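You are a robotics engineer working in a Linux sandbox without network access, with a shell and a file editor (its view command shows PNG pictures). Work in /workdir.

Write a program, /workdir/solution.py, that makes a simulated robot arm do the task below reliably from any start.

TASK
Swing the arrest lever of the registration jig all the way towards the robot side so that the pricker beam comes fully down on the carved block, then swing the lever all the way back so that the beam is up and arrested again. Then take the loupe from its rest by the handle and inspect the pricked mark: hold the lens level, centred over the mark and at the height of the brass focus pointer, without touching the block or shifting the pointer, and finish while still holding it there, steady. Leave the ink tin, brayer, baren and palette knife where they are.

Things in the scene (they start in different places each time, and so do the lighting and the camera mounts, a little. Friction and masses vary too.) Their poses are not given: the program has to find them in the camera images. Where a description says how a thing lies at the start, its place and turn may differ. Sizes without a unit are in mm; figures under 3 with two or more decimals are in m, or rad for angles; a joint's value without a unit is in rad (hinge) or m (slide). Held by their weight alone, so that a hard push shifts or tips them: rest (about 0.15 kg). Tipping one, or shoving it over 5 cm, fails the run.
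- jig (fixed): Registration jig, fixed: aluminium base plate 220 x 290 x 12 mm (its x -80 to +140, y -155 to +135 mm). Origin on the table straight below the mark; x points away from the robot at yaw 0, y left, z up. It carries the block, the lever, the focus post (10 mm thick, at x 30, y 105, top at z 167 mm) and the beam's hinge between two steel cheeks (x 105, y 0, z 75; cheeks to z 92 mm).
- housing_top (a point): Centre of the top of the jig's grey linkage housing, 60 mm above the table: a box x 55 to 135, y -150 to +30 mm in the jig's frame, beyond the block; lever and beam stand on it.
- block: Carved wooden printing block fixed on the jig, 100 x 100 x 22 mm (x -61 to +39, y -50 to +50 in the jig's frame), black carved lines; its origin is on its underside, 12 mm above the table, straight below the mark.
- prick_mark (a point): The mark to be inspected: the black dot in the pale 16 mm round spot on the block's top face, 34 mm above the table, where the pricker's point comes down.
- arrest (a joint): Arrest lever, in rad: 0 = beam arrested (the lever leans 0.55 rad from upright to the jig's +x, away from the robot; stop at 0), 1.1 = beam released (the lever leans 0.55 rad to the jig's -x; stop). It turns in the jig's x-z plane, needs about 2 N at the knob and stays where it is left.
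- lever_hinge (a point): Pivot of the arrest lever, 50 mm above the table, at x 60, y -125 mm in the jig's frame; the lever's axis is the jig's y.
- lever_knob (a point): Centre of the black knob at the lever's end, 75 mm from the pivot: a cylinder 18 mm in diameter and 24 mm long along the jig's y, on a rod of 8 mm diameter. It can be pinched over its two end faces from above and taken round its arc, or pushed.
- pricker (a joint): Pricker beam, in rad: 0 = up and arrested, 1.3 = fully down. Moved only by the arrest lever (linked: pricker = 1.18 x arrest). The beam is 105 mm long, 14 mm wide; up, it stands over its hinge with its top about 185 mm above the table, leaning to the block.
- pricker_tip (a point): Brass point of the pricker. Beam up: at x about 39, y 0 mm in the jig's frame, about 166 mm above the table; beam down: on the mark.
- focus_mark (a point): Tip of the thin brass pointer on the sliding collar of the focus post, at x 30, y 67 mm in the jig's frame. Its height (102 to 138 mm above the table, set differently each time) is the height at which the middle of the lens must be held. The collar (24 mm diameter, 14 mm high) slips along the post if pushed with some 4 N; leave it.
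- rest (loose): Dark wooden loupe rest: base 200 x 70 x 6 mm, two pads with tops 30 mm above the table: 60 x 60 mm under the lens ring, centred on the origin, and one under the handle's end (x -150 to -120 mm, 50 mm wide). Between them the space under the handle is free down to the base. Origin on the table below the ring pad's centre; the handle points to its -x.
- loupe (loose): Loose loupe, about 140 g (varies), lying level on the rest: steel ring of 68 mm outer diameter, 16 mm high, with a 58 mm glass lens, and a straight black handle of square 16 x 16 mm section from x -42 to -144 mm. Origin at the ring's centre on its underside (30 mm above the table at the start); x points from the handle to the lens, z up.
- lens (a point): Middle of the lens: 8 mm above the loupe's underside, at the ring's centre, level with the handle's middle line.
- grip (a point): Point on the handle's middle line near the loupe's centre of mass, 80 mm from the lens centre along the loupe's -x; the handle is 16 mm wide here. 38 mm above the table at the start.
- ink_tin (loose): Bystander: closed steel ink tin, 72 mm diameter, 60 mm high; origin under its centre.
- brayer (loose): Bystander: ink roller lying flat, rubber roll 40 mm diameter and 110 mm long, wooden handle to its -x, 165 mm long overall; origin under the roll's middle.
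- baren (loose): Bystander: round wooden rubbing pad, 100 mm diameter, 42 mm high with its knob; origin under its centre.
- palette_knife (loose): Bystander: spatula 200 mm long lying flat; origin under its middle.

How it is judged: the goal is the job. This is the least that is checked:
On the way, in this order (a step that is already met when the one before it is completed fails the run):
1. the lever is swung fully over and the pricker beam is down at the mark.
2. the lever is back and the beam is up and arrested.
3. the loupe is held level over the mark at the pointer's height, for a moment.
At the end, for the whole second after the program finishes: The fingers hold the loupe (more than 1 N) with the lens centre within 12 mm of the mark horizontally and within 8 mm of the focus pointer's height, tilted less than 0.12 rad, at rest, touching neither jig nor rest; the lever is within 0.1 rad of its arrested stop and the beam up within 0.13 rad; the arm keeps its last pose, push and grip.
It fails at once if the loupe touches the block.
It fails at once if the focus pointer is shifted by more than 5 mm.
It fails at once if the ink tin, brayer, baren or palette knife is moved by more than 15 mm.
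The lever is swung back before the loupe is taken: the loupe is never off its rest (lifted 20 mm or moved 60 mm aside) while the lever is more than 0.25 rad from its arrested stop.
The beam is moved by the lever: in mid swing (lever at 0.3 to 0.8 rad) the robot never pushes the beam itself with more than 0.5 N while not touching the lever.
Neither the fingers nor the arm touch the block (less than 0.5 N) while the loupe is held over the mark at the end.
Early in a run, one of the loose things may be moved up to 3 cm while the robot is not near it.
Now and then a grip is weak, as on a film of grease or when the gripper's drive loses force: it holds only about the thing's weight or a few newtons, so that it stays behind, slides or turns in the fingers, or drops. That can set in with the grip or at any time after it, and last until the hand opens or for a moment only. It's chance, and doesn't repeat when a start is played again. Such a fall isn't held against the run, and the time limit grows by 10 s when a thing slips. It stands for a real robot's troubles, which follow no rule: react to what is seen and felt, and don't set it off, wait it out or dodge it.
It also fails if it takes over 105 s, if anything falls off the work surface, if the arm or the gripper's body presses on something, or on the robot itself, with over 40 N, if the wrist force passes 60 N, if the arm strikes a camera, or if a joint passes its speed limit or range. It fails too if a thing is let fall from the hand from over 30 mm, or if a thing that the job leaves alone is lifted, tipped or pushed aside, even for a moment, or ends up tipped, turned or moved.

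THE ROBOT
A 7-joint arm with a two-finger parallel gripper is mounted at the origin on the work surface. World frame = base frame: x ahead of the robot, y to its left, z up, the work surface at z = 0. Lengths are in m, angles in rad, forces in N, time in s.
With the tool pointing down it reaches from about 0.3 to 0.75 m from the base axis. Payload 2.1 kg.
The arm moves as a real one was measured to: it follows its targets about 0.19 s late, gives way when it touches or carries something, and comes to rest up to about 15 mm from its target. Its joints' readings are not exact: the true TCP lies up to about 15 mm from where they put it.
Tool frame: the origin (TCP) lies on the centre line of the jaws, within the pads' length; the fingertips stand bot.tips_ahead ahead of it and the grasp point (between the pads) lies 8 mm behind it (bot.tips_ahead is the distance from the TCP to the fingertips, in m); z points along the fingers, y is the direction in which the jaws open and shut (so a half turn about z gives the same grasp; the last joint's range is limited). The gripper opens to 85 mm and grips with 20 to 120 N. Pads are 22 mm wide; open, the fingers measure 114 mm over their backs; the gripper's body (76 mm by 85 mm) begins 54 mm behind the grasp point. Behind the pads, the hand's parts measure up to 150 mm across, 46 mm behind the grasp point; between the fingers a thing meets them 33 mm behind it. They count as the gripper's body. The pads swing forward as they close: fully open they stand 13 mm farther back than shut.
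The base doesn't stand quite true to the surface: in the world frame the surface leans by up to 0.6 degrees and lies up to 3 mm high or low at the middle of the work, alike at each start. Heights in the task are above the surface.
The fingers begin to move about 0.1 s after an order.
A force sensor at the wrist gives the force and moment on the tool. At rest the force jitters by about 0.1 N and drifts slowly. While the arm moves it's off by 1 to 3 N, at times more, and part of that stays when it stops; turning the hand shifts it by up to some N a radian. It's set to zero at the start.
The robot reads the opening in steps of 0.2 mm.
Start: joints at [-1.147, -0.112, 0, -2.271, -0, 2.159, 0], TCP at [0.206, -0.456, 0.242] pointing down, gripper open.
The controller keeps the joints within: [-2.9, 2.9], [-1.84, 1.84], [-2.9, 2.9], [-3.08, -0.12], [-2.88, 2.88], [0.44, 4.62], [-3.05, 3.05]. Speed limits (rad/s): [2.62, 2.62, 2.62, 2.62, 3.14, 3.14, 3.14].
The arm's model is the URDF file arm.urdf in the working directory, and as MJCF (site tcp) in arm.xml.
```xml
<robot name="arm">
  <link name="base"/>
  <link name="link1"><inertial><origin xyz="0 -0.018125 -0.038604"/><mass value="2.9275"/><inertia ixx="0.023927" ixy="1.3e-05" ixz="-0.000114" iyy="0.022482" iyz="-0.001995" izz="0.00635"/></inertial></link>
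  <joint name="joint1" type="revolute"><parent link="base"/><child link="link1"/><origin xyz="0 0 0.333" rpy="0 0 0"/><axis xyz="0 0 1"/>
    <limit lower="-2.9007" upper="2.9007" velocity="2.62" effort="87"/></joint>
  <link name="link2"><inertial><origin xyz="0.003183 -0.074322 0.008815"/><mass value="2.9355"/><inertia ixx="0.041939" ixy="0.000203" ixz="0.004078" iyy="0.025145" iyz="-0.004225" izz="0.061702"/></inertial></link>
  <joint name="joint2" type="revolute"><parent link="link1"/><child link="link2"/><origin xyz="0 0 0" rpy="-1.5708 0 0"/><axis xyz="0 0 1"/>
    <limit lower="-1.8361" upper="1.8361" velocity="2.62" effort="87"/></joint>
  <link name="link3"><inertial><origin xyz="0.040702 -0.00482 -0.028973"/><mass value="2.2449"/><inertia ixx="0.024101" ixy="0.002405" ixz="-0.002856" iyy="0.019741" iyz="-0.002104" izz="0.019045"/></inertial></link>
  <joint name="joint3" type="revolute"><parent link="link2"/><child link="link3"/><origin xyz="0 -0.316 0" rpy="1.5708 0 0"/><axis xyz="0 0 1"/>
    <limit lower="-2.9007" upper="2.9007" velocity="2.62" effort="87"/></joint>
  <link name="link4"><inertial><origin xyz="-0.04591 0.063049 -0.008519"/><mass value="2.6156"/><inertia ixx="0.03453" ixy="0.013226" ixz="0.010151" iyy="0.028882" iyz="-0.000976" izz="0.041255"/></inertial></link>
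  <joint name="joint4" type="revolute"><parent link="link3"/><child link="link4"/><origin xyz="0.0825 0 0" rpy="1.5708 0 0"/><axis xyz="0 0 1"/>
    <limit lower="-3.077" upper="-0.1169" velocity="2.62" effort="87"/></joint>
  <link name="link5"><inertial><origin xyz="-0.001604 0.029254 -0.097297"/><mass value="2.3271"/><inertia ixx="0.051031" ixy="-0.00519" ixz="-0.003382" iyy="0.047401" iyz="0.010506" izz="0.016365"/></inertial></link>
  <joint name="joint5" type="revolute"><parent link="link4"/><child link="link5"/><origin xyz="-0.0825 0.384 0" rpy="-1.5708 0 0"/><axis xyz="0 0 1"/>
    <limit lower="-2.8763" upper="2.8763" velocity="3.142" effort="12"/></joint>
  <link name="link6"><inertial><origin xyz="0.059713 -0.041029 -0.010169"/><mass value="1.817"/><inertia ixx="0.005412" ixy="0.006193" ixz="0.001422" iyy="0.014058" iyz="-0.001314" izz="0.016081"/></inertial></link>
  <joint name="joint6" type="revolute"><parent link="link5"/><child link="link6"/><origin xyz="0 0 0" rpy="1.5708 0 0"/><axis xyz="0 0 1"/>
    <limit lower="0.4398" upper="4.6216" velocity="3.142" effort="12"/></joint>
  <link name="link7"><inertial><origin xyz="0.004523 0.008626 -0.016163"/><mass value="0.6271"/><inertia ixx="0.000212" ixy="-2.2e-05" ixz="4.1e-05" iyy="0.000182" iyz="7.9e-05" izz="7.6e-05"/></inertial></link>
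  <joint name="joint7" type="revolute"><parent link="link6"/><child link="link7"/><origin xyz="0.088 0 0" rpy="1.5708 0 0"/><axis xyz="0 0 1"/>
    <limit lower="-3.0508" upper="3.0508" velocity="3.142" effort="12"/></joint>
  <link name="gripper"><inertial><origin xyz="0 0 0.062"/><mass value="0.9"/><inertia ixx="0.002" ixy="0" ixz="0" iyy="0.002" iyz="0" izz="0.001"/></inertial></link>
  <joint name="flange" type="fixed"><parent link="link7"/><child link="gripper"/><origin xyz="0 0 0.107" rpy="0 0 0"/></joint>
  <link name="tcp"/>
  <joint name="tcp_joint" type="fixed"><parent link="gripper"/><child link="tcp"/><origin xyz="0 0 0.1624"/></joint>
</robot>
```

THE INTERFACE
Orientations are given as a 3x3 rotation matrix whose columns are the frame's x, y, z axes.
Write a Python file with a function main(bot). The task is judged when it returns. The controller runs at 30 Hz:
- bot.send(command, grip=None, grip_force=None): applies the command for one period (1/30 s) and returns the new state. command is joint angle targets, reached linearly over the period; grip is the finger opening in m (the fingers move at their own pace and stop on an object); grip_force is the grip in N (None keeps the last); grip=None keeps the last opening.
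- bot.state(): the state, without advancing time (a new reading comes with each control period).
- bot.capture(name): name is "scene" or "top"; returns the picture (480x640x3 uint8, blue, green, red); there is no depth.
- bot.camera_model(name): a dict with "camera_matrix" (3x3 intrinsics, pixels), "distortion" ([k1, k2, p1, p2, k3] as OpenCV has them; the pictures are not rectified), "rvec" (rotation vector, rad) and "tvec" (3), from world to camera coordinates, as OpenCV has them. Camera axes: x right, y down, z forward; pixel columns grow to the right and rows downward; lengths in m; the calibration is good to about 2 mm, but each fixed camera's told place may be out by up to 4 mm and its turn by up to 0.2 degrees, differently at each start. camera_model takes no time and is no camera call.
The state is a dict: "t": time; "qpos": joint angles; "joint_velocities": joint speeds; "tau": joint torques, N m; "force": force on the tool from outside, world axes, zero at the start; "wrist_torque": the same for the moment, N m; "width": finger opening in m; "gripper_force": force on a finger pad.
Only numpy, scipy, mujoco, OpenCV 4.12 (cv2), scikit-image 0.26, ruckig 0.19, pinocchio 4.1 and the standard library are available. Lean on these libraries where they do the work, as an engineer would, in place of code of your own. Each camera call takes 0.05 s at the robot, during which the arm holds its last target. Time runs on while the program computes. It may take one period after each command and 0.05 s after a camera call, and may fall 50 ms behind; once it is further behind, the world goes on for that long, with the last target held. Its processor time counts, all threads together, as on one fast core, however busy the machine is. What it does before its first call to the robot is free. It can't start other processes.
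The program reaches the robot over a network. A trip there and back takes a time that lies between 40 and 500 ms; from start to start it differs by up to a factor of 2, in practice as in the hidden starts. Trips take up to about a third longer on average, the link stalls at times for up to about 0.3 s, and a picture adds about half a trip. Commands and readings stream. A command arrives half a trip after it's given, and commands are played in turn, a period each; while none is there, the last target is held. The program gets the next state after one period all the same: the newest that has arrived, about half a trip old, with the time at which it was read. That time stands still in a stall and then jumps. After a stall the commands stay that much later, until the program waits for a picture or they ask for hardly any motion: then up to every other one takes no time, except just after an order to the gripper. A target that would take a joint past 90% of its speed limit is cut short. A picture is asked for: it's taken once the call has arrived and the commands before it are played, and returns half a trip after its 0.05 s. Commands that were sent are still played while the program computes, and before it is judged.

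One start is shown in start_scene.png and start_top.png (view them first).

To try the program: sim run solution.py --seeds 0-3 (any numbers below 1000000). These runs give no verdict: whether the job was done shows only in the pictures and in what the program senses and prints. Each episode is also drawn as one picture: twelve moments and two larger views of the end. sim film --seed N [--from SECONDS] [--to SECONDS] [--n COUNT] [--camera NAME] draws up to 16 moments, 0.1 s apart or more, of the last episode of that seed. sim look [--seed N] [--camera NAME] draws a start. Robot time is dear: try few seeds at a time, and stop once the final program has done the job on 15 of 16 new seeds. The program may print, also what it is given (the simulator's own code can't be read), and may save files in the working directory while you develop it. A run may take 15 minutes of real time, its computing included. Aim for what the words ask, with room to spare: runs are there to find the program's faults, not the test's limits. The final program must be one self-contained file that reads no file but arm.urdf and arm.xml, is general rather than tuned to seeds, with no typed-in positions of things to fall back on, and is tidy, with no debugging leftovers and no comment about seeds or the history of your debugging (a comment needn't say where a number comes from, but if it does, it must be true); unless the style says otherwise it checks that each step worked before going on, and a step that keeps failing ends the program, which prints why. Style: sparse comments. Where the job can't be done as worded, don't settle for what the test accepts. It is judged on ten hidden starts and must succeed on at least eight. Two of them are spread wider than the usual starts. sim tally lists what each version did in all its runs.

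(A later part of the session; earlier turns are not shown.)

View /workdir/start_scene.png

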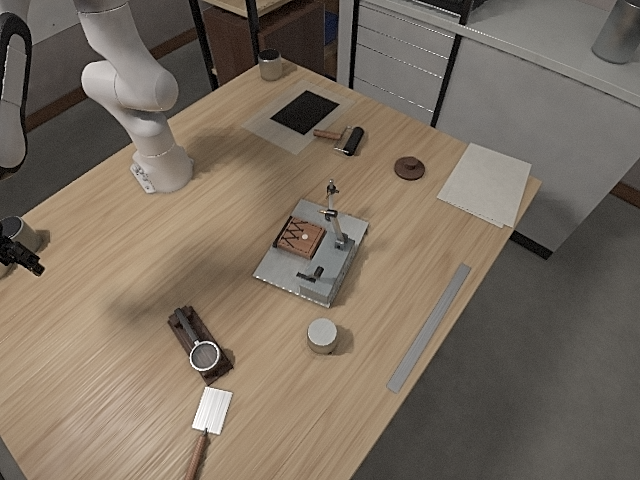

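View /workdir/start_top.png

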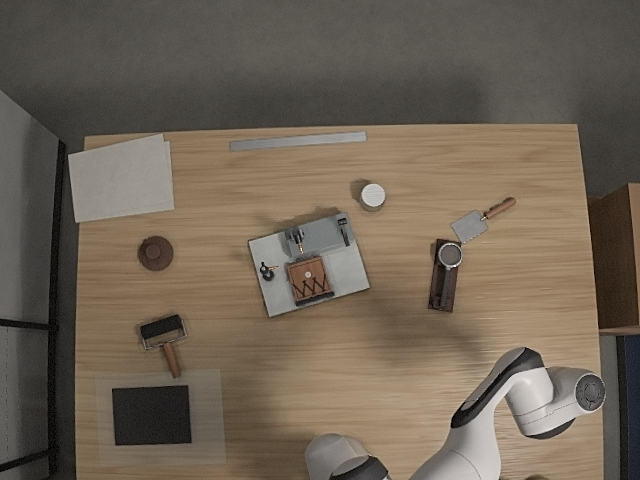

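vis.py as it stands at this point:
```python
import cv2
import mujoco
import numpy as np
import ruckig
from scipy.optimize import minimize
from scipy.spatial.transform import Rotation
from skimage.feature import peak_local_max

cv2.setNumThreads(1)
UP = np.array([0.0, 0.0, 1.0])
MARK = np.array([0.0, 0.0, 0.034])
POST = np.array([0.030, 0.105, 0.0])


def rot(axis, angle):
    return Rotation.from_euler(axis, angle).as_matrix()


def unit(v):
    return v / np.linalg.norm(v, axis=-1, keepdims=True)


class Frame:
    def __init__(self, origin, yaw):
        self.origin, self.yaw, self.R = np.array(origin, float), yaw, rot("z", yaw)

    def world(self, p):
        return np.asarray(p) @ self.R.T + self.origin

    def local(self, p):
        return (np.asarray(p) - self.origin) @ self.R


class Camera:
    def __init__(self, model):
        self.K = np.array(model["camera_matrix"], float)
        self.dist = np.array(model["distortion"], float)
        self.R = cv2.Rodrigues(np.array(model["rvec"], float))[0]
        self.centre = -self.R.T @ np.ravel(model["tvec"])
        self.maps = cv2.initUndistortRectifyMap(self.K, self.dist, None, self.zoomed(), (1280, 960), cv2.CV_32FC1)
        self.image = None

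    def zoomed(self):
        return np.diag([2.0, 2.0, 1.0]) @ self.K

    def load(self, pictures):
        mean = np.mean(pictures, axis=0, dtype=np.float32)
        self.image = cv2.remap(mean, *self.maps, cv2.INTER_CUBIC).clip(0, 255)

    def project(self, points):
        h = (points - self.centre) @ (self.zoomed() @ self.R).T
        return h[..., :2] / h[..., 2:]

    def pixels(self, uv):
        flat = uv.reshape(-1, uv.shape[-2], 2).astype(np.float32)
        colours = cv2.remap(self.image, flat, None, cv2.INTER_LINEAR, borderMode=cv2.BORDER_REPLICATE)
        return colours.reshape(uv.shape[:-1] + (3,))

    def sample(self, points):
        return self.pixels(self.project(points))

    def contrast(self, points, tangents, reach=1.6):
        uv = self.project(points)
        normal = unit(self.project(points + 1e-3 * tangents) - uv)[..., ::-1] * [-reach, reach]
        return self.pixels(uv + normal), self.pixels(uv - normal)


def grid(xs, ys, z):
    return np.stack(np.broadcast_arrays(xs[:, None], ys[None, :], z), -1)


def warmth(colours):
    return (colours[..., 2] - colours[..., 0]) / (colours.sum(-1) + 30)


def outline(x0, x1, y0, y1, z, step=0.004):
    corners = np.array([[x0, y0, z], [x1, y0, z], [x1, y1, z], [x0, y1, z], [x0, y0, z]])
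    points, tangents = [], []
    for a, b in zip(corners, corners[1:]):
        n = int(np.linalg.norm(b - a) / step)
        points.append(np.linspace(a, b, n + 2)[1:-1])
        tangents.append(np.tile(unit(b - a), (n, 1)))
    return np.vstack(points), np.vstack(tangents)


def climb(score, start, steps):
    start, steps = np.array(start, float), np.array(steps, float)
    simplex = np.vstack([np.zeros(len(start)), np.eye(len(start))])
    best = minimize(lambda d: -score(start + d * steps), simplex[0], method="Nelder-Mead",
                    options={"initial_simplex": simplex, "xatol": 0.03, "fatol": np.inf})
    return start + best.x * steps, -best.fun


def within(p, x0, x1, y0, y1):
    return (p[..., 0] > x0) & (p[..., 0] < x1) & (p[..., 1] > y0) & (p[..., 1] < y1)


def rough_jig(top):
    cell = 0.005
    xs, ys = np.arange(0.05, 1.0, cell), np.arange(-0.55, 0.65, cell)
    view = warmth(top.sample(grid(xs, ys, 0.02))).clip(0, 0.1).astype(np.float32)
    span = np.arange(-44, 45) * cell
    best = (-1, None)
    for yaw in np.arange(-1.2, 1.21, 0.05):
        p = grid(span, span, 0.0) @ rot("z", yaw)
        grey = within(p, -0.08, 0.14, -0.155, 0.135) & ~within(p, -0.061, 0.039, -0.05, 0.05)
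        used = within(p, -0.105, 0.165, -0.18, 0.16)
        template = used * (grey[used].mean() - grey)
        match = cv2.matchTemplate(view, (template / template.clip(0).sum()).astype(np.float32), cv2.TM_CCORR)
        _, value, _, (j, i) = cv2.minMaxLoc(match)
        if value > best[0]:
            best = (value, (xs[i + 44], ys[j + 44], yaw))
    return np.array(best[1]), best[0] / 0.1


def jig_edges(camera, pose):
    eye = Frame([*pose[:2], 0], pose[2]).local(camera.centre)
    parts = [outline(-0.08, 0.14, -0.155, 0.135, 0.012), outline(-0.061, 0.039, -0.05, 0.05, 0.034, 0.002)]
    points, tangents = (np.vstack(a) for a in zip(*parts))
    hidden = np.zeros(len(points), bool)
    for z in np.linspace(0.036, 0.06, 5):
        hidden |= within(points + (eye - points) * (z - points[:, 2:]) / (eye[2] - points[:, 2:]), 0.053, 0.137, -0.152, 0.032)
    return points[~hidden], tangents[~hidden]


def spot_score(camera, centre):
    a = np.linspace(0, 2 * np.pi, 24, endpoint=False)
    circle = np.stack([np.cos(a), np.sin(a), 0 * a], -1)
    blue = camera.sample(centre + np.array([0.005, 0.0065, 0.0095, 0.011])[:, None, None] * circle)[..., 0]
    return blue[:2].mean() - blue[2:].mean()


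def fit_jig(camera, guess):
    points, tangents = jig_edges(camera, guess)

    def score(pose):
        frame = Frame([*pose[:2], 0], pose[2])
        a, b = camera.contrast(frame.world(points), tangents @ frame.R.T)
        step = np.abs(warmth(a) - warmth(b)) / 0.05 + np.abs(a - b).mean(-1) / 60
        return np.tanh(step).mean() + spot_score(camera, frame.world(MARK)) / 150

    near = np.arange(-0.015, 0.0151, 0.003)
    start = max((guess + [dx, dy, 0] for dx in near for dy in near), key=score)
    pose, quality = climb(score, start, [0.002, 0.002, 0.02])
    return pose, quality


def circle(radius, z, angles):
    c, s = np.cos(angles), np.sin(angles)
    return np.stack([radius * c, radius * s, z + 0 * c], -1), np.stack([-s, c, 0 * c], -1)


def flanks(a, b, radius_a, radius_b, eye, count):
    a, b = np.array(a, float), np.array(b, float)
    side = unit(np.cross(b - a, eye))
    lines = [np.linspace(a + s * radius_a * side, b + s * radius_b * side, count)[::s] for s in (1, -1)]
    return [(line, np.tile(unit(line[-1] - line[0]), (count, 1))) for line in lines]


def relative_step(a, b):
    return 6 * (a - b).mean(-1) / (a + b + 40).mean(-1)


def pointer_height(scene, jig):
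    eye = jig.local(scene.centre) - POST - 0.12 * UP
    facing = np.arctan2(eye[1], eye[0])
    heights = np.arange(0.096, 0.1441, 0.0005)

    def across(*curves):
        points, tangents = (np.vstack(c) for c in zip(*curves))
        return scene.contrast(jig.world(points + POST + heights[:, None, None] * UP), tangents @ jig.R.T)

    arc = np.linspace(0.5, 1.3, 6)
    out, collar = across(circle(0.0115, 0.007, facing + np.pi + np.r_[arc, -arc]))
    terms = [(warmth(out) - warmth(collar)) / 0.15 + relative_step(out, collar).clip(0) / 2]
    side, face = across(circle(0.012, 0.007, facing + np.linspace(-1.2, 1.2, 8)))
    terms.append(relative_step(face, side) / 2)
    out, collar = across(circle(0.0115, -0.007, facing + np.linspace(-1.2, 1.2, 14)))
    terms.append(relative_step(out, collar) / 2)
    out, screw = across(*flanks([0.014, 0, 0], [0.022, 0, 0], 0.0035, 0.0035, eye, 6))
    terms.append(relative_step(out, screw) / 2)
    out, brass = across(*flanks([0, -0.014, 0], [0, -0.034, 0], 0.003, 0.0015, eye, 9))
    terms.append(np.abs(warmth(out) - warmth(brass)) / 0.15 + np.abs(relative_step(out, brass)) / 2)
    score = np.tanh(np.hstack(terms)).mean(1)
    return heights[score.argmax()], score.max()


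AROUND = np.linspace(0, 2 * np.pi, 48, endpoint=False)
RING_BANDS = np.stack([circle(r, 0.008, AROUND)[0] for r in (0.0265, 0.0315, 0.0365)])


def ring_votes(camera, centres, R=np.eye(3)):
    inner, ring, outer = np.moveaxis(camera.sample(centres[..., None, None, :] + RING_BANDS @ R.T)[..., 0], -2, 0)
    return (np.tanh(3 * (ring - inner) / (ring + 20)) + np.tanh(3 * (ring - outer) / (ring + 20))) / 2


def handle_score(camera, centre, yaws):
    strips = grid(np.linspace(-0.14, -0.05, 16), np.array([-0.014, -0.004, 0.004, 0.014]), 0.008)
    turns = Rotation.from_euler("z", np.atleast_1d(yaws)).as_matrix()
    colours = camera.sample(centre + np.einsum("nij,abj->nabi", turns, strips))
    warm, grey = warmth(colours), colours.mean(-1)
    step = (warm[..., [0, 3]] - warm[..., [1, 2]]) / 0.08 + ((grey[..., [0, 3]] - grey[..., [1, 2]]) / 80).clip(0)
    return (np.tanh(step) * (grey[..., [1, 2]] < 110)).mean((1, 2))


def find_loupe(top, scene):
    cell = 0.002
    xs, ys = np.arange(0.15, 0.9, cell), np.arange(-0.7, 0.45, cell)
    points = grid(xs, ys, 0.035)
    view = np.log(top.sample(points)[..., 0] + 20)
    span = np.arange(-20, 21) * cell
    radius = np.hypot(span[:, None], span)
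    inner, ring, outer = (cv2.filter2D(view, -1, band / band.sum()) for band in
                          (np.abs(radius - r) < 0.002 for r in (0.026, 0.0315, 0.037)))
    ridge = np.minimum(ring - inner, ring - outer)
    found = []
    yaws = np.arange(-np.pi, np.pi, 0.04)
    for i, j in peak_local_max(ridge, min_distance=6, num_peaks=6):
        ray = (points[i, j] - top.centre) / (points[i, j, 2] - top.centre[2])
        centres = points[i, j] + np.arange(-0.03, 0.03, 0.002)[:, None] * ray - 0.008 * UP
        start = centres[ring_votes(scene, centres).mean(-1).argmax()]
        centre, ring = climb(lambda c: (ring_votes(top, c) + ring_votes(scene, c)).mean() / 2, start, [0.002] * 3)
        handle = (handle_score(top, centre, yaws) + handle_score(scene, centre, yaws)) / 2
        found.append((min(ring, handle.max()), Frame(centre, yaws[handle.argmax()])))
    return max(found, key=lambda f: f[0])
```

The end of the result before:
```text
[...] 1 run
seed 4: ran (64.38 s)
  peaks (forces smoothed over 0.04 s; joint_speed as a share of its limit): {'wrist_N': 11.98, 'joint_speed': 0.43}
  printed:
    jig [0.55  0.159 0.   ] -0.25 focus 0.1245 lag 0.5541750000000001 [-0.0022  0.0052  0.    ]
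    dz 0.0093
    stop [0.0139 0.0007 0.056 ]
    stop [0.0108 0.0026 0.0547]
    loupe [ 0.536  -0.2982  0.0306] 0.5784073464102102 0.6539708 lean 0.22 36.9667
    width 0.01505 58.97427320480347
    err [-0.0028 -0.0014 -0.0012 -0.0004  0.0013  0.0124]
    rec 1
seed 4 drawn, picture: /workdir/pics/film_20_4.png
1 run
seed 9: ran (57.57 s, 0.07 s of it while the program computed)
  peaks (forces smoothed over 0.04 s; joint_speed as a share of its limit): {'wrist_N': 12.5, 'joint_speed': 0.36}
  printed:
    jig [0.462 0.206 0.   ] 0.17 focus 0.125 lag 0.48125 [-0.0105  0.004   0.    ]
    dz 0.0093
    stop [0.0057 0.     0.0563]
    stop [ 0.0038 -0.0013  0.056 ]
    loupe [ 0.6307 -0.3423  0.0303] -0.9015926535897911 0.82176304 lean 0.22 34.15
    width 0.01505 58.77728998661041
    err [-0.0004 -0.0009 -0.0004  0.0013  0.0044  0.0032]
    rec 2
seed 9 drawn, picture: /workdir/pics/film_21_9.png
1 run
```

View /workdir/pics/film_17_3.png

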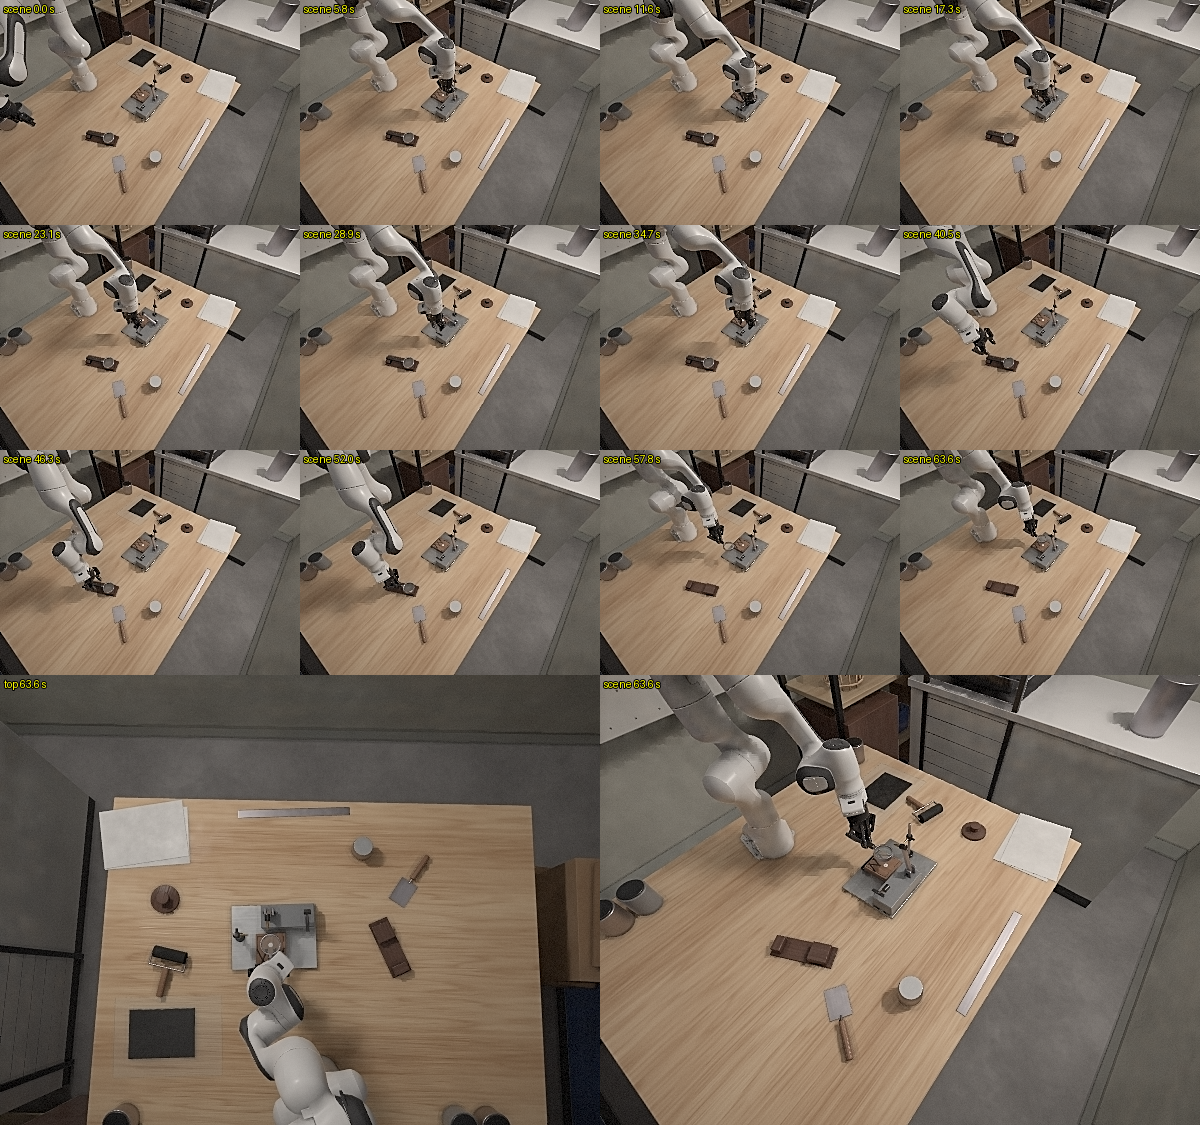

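```bash
cd /workdir; cat > rl.py <<'E'
import pickle,glob,numpy as np,cv2
def load(n,Camera,Frame):
    d=pickle.load(open('rec/%d/d.pkl'%n,'rb'))
    C=[Camera(m) for m in d['models']]
    for c,x in zip(C,d['centres']):c.centre=x
    def at(i):
        i%=len(d['shots'])
        for c,nm in zip(C,('top','scene')):c.load([np.load(f) for f in glob.glob('rec/%d/%d_%s_*'%(n,i,nm))])
        return d['shots'][i]
    return d,C,Frame(*d['jig']),at
def crop(c,p,h=70,s=2.5,pts=()):
    o=c.project(p).astype(int)-h
    im=cv2.resize(cv2.getRectSubPix(c.image.astype(np.uint8),(2*h,2*h),tuple(o+h-.5)),None,fx=s,fy=s,interpolation=cv2.INTER_CUBIC)
    if len(pts):
        for u in (c.project(pts)-o+.5)*s:cv2.circle(im,tuple(u.astype(int)),1,(0,255,0),-1)
    return im
E
cat > t4.py <<'E'
from vis import *
from rl import *
rows=[];r2=[]
for n in range(3):
    d,C,J,at=load(n,Camera,Frame)
    a=[];b=[]
    for i in (4,5,6,7,8):
        s=at(i);p,R=s['hand'];a.append(crop(C[0],p+R[:,0]*.06));b.append(crop(C[1],p+R[:,0]*.06))
    rows+=[np.hstack(a),np.hstack(b)]
    a=[]
    for i in (1,2,3):
        at(i);a.append(crop(C[1],J.world([.05,-.04,.1]),110,2.5))
    r2.append(np.hstack(a))
cv2.imwrite('z.png',np.vstack(rows));cv2.imwrite('z2.png',np.vstack(r2))
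E
python t4.py
```

View /workdir/z.png

View /workdir/z2.png

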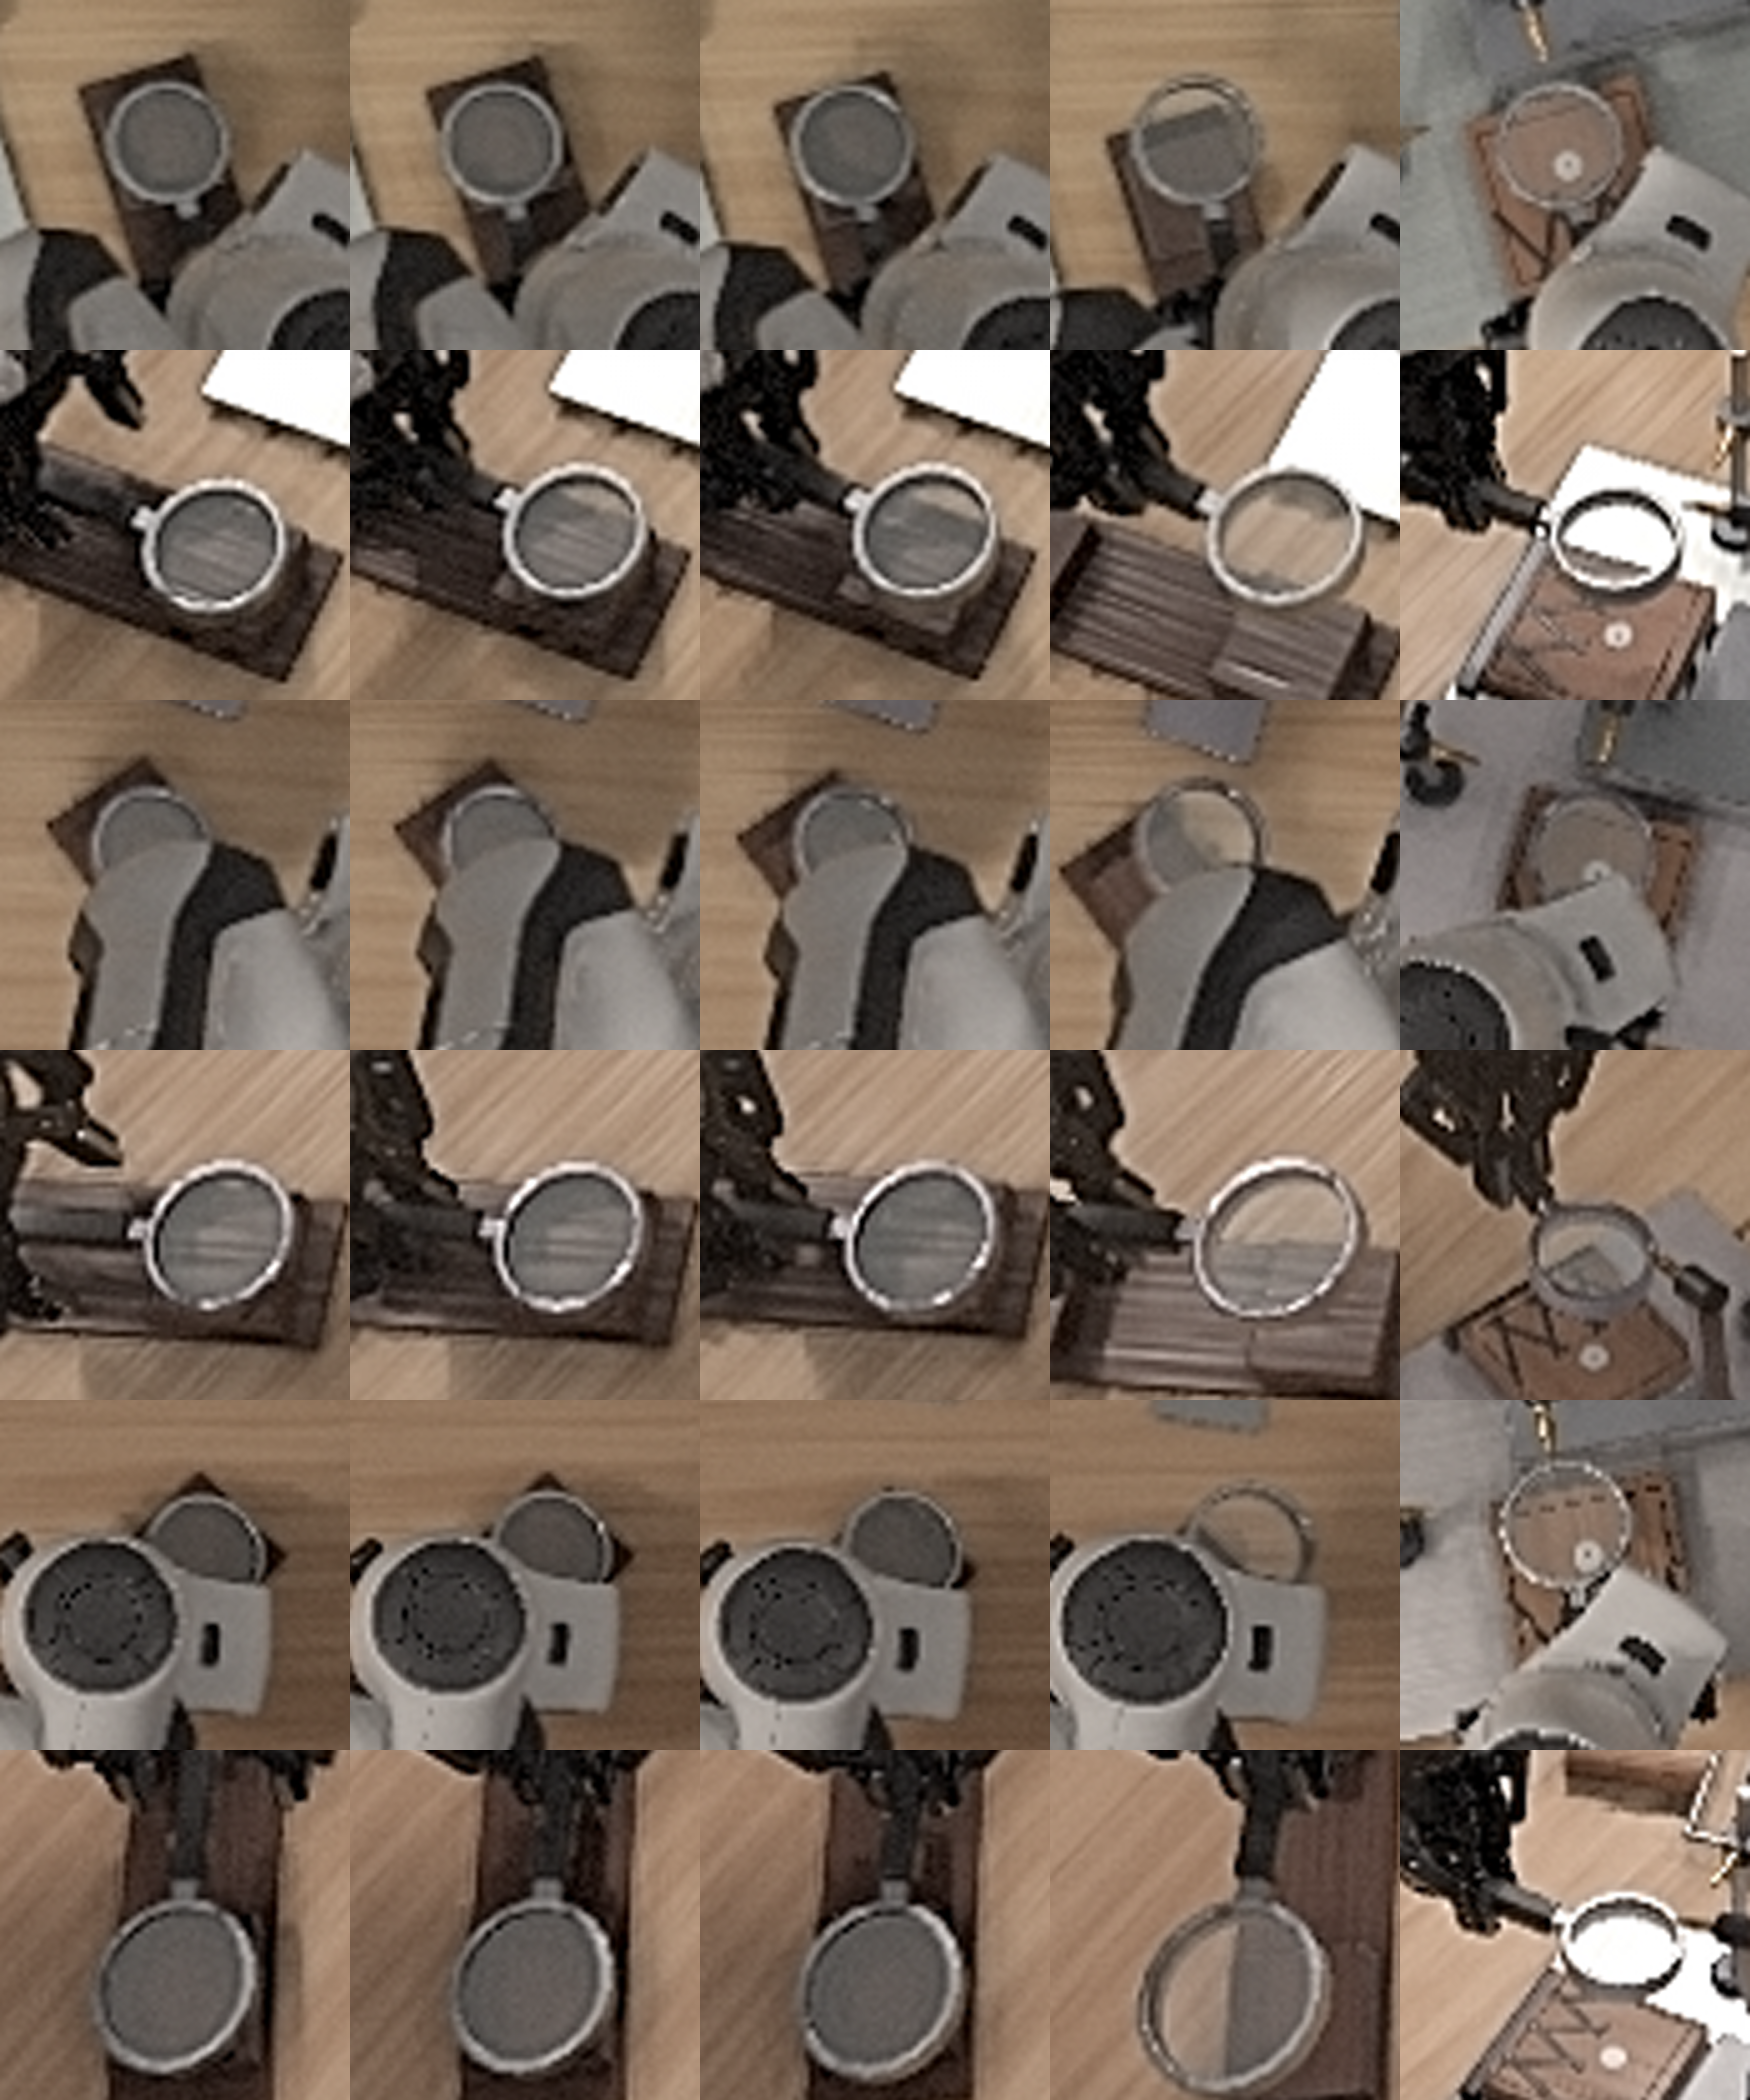

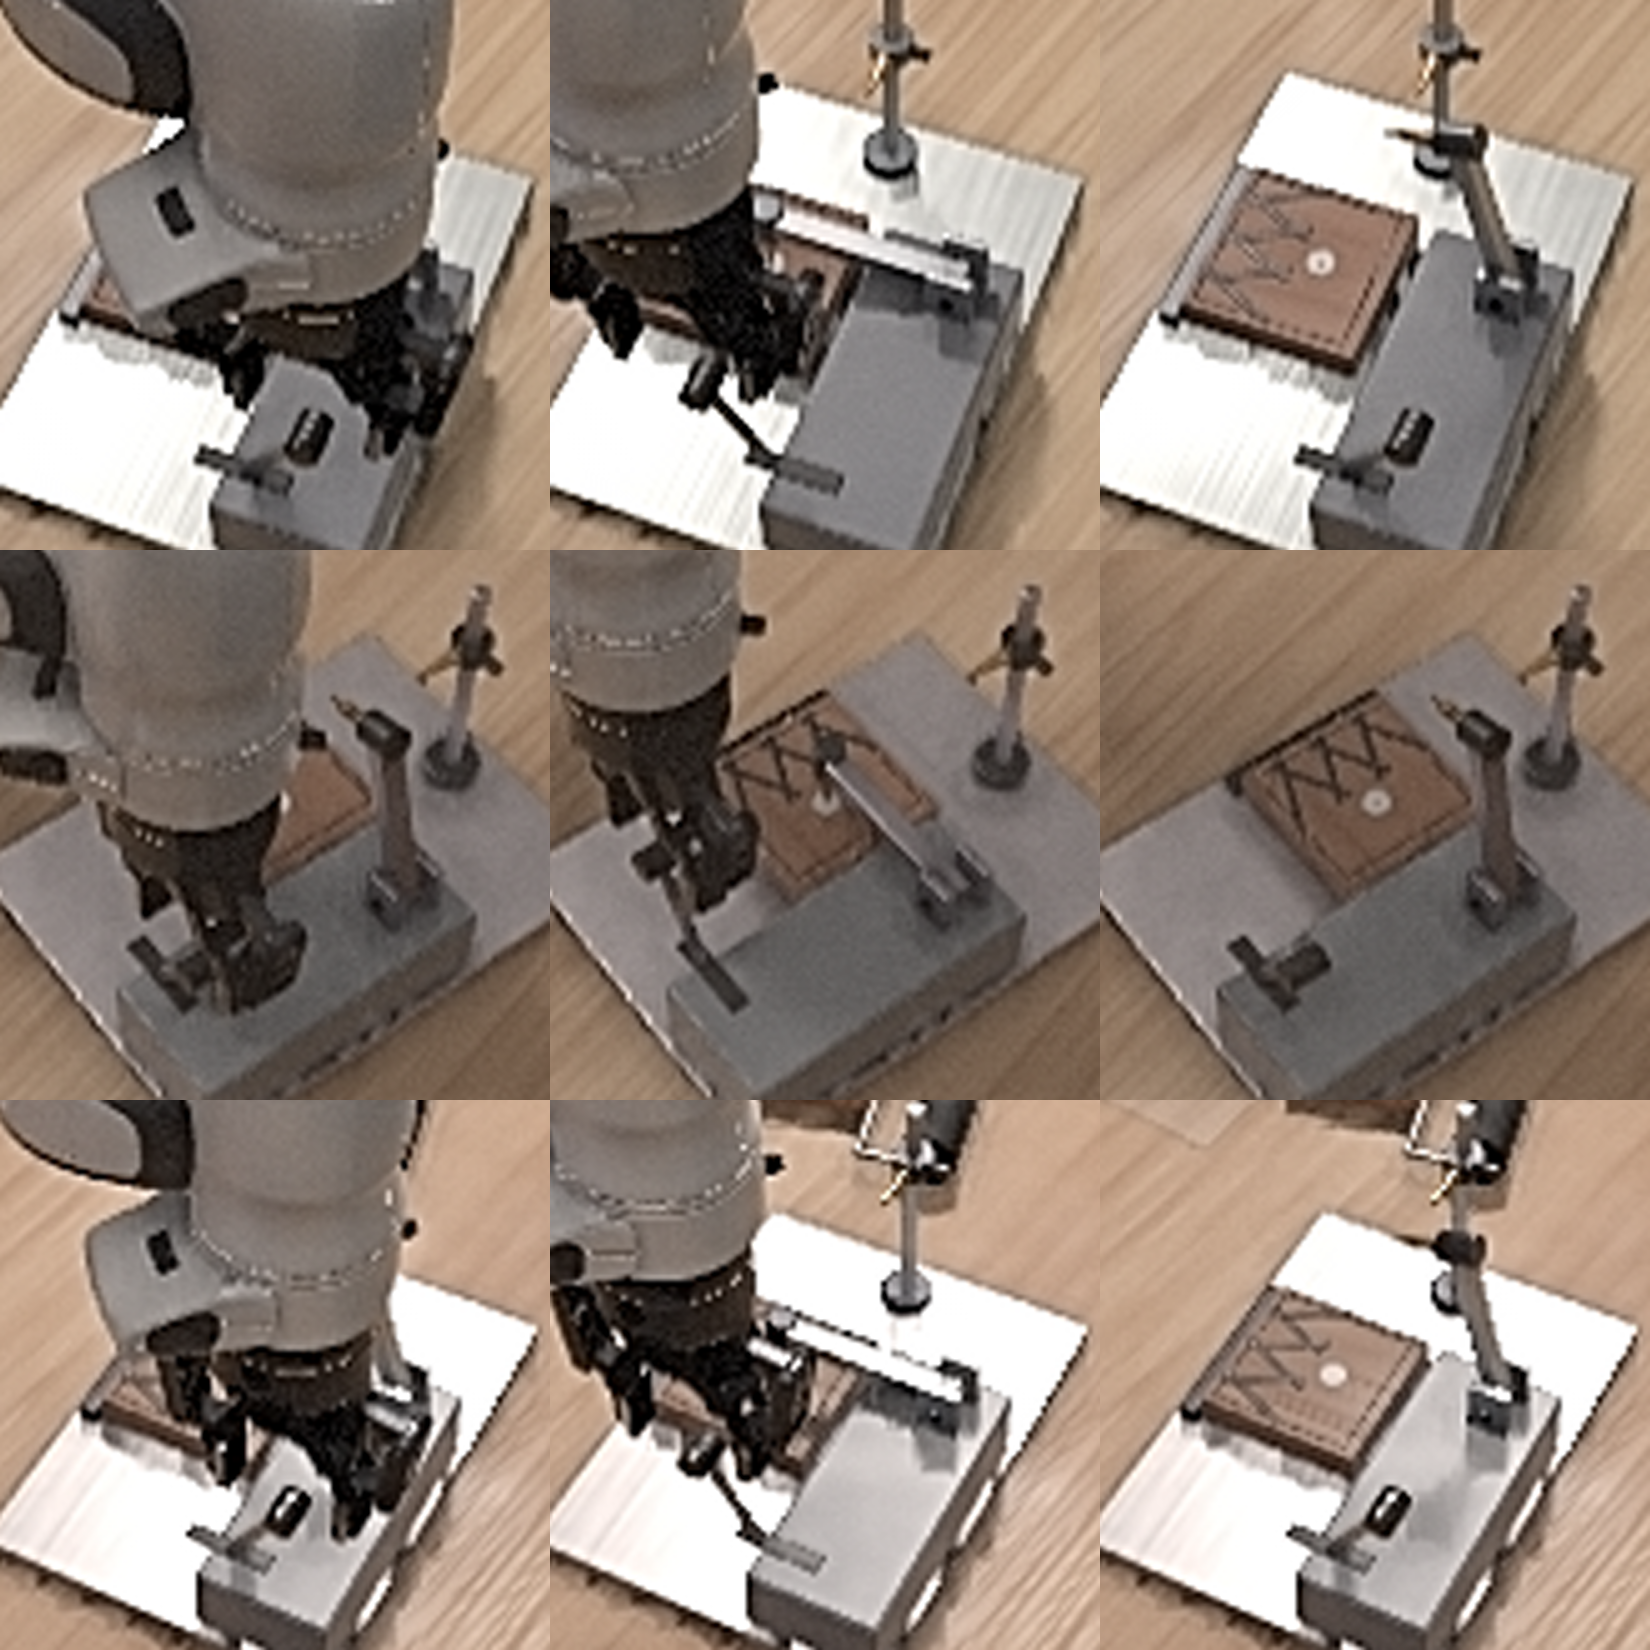

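```bash
cd /workdir; cat >> vis.py <<'E'


def attitude(yaw, lean):
    return Rotation.from_euler("ZY", [yaw, -lean]).as_matrix()


def loupe_edges(eye):
    facing = np.arctan2(eye[1], eye[0])
    half = np.linspace(-1.2, 1.2, 18)
    curves = [circle(0.034, 0.008, AROUND), circle(0.029, 0.008, AROUND),
              circle(0.034, -0.008, facing + half), circle(0.029, -0.008, facing + np.pi + half)]
    near = 0.008 * np.sign(eye[1])
    for y, z in ((near, -0.008), (-near, 0.008)):
        curves.append((np.linspace([-0.045, y, z], [-0.062, y, z], 10), np.tile([1.0, 0, 0], (10, 1))))
    return [np.vstack(c) for c in zip(*curves)]


def edge_strength(a, b):
    return np.tanh(np.abs(warmth(a) - warmth(b)) / 0.12 + np.abs(relative_step(a, b)) / 1.5).mean(-1)


def fit_lens(cameras, guess, yaw, pitch, span=0.016):
    R = attitude(yaw, pitch)
    edges = [loupe_edges((camera.centre - guess) @ R) for camera in cameras]
    steps = np.arange(-span, span + 1e-6, 0.001)
    shifts = np.stack(np.meshgrid(steps, steps, steps), -1).reshape(-1, 3)
    total = 0
    for camera, (points, tangents) in zip(cameras, edges):
        moves = np.rint(camera.project(guess + shifts) - camera.project(guess)).astype(int)
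        keys, first, index = np.unique(moves @ [1000, 1], return_index=True, return_inverse=True)
        total = total + edge_strength(*camera.contrast(guess + points @ R.T, tangents @ R.T, moves[first, None]))[index]

    def scores(x):
        turn = attitude(yaw, x[3])
        return [edge_strength(*camera.contrast(x[:3] + points @ turn.T, tangents @ turn.T))
                for camera, (points, tangents) in zip(cameras, edges)]

    best, _ = climb(lambda x: sum(scores(x)), np.r_[guess + shifts[total.argmax()], pitch], [0.001, 0.001, 0.0015, 0.05])
    return best[:3], best[3], scores(best), np.median(total)/2
E
python - <<'E'
s=open('/workdir/vis.py').read()
s=s.replace("tangents, reach=1.6):","tangents, shift=0, reach=1.6):").replace("self.pixels(uv + normal), self.pixels(uv - normal)","self.pixels(uv + normal + shift), self.pixels(uv - normal + shift)")
open('/workdir/vis.py','w').write(s)
E
cat > t5.py <<'E'
from vis import *
from rl import *
import time
np.set_printoptions(suppress=True,precision=3)
rows=[]
for n in range(3):
    d,C,J,at=load(n,Camera,Frame)
    a=[];b=[]
    for i in (5,6,7,8):
        s=at(i);p,R=s['hand'];yaw=np.arctan2(R[1,0],R[0,0]);pit=np.arcsin(R[2,0])-.22
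        g=p+attitude(yaw,pit)@[.08,0,.006];t=time.time()
        c,pitch,sc,med=fit_lens(C,g,yaw,pit)
        print(n,i,((c-p)@attitude(yaw,pit)*1e3).round(1),round(pitch,3),round(pit,3),np.array(sc),round(med,2),round(time.time()-t,2),(J.local(c)-[0,0,d['focus']])*1e3 if i==8 else '')
        for cam,r in zip(C,(a,b)):
            T=attitude(yaw,pitch);r.append(crop(cam,c,45,4.5,c+loupe_edges((cam.centre-c)@T)[0]@T.T))
    rows+=[np.hstack(a),np.hstack(b)]
cv2.imwrite('z.png',np.vstack(rows))
E
python t5.py
```

View /workdir/z.png

```text
0 5 [79.4  8.5  3.7] -0.016 0.005 [0.676 0.795] 0.46 0.08 
0 6 [79.6  8.   3.6] 0.001 0.012 [0.672 0.788] 0.44 0.08 
0 7 [81.3  8.9  4.7] -0.008 0.021 [0.543 0.673] 0.33 0.09 
0 8 [78.6  5.   4.2] -0.025 0.003 [0.52  0.708] 0.43 0.08 [ 1.393  3.889 -0.273]
1 5 [77.9 -0.5  6.1] -0.127 0.001 [0.481 0.763] 0.38 0.08 
1 6 [78.2 -0.7  4.6] -0.087 0.006 [0.492 0.774] 0.37 0.09 
1 7 [79.3 -0.9  4.3] 0.001 0.019 [0.446 0.681] 0.32 0.09 
1 8 [78.1 -4.7 11.2] -0.045 0.001 [0.381 0.602] 0.33 0.08 [ 2.585 -5.771  6.356]
2 5 [80.2  3.2  3.4] -0.031 0.003 [0.529 0.737] 0.39 0.09 
2 6 [82.2  5.7 10.8] 0.02 0.018 [0.472 0.724] 0.37 0.09 
2 7 [80.4  6.6  5.1] -0.01 0.029 [0.455 0.59 ] 0.29 0.09 
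2 8 [86.5  1.5 10.7] -0.003 0.004 [0.588 0.71 ] 0.41 0.07 [7.689 1.199 5.508]
```

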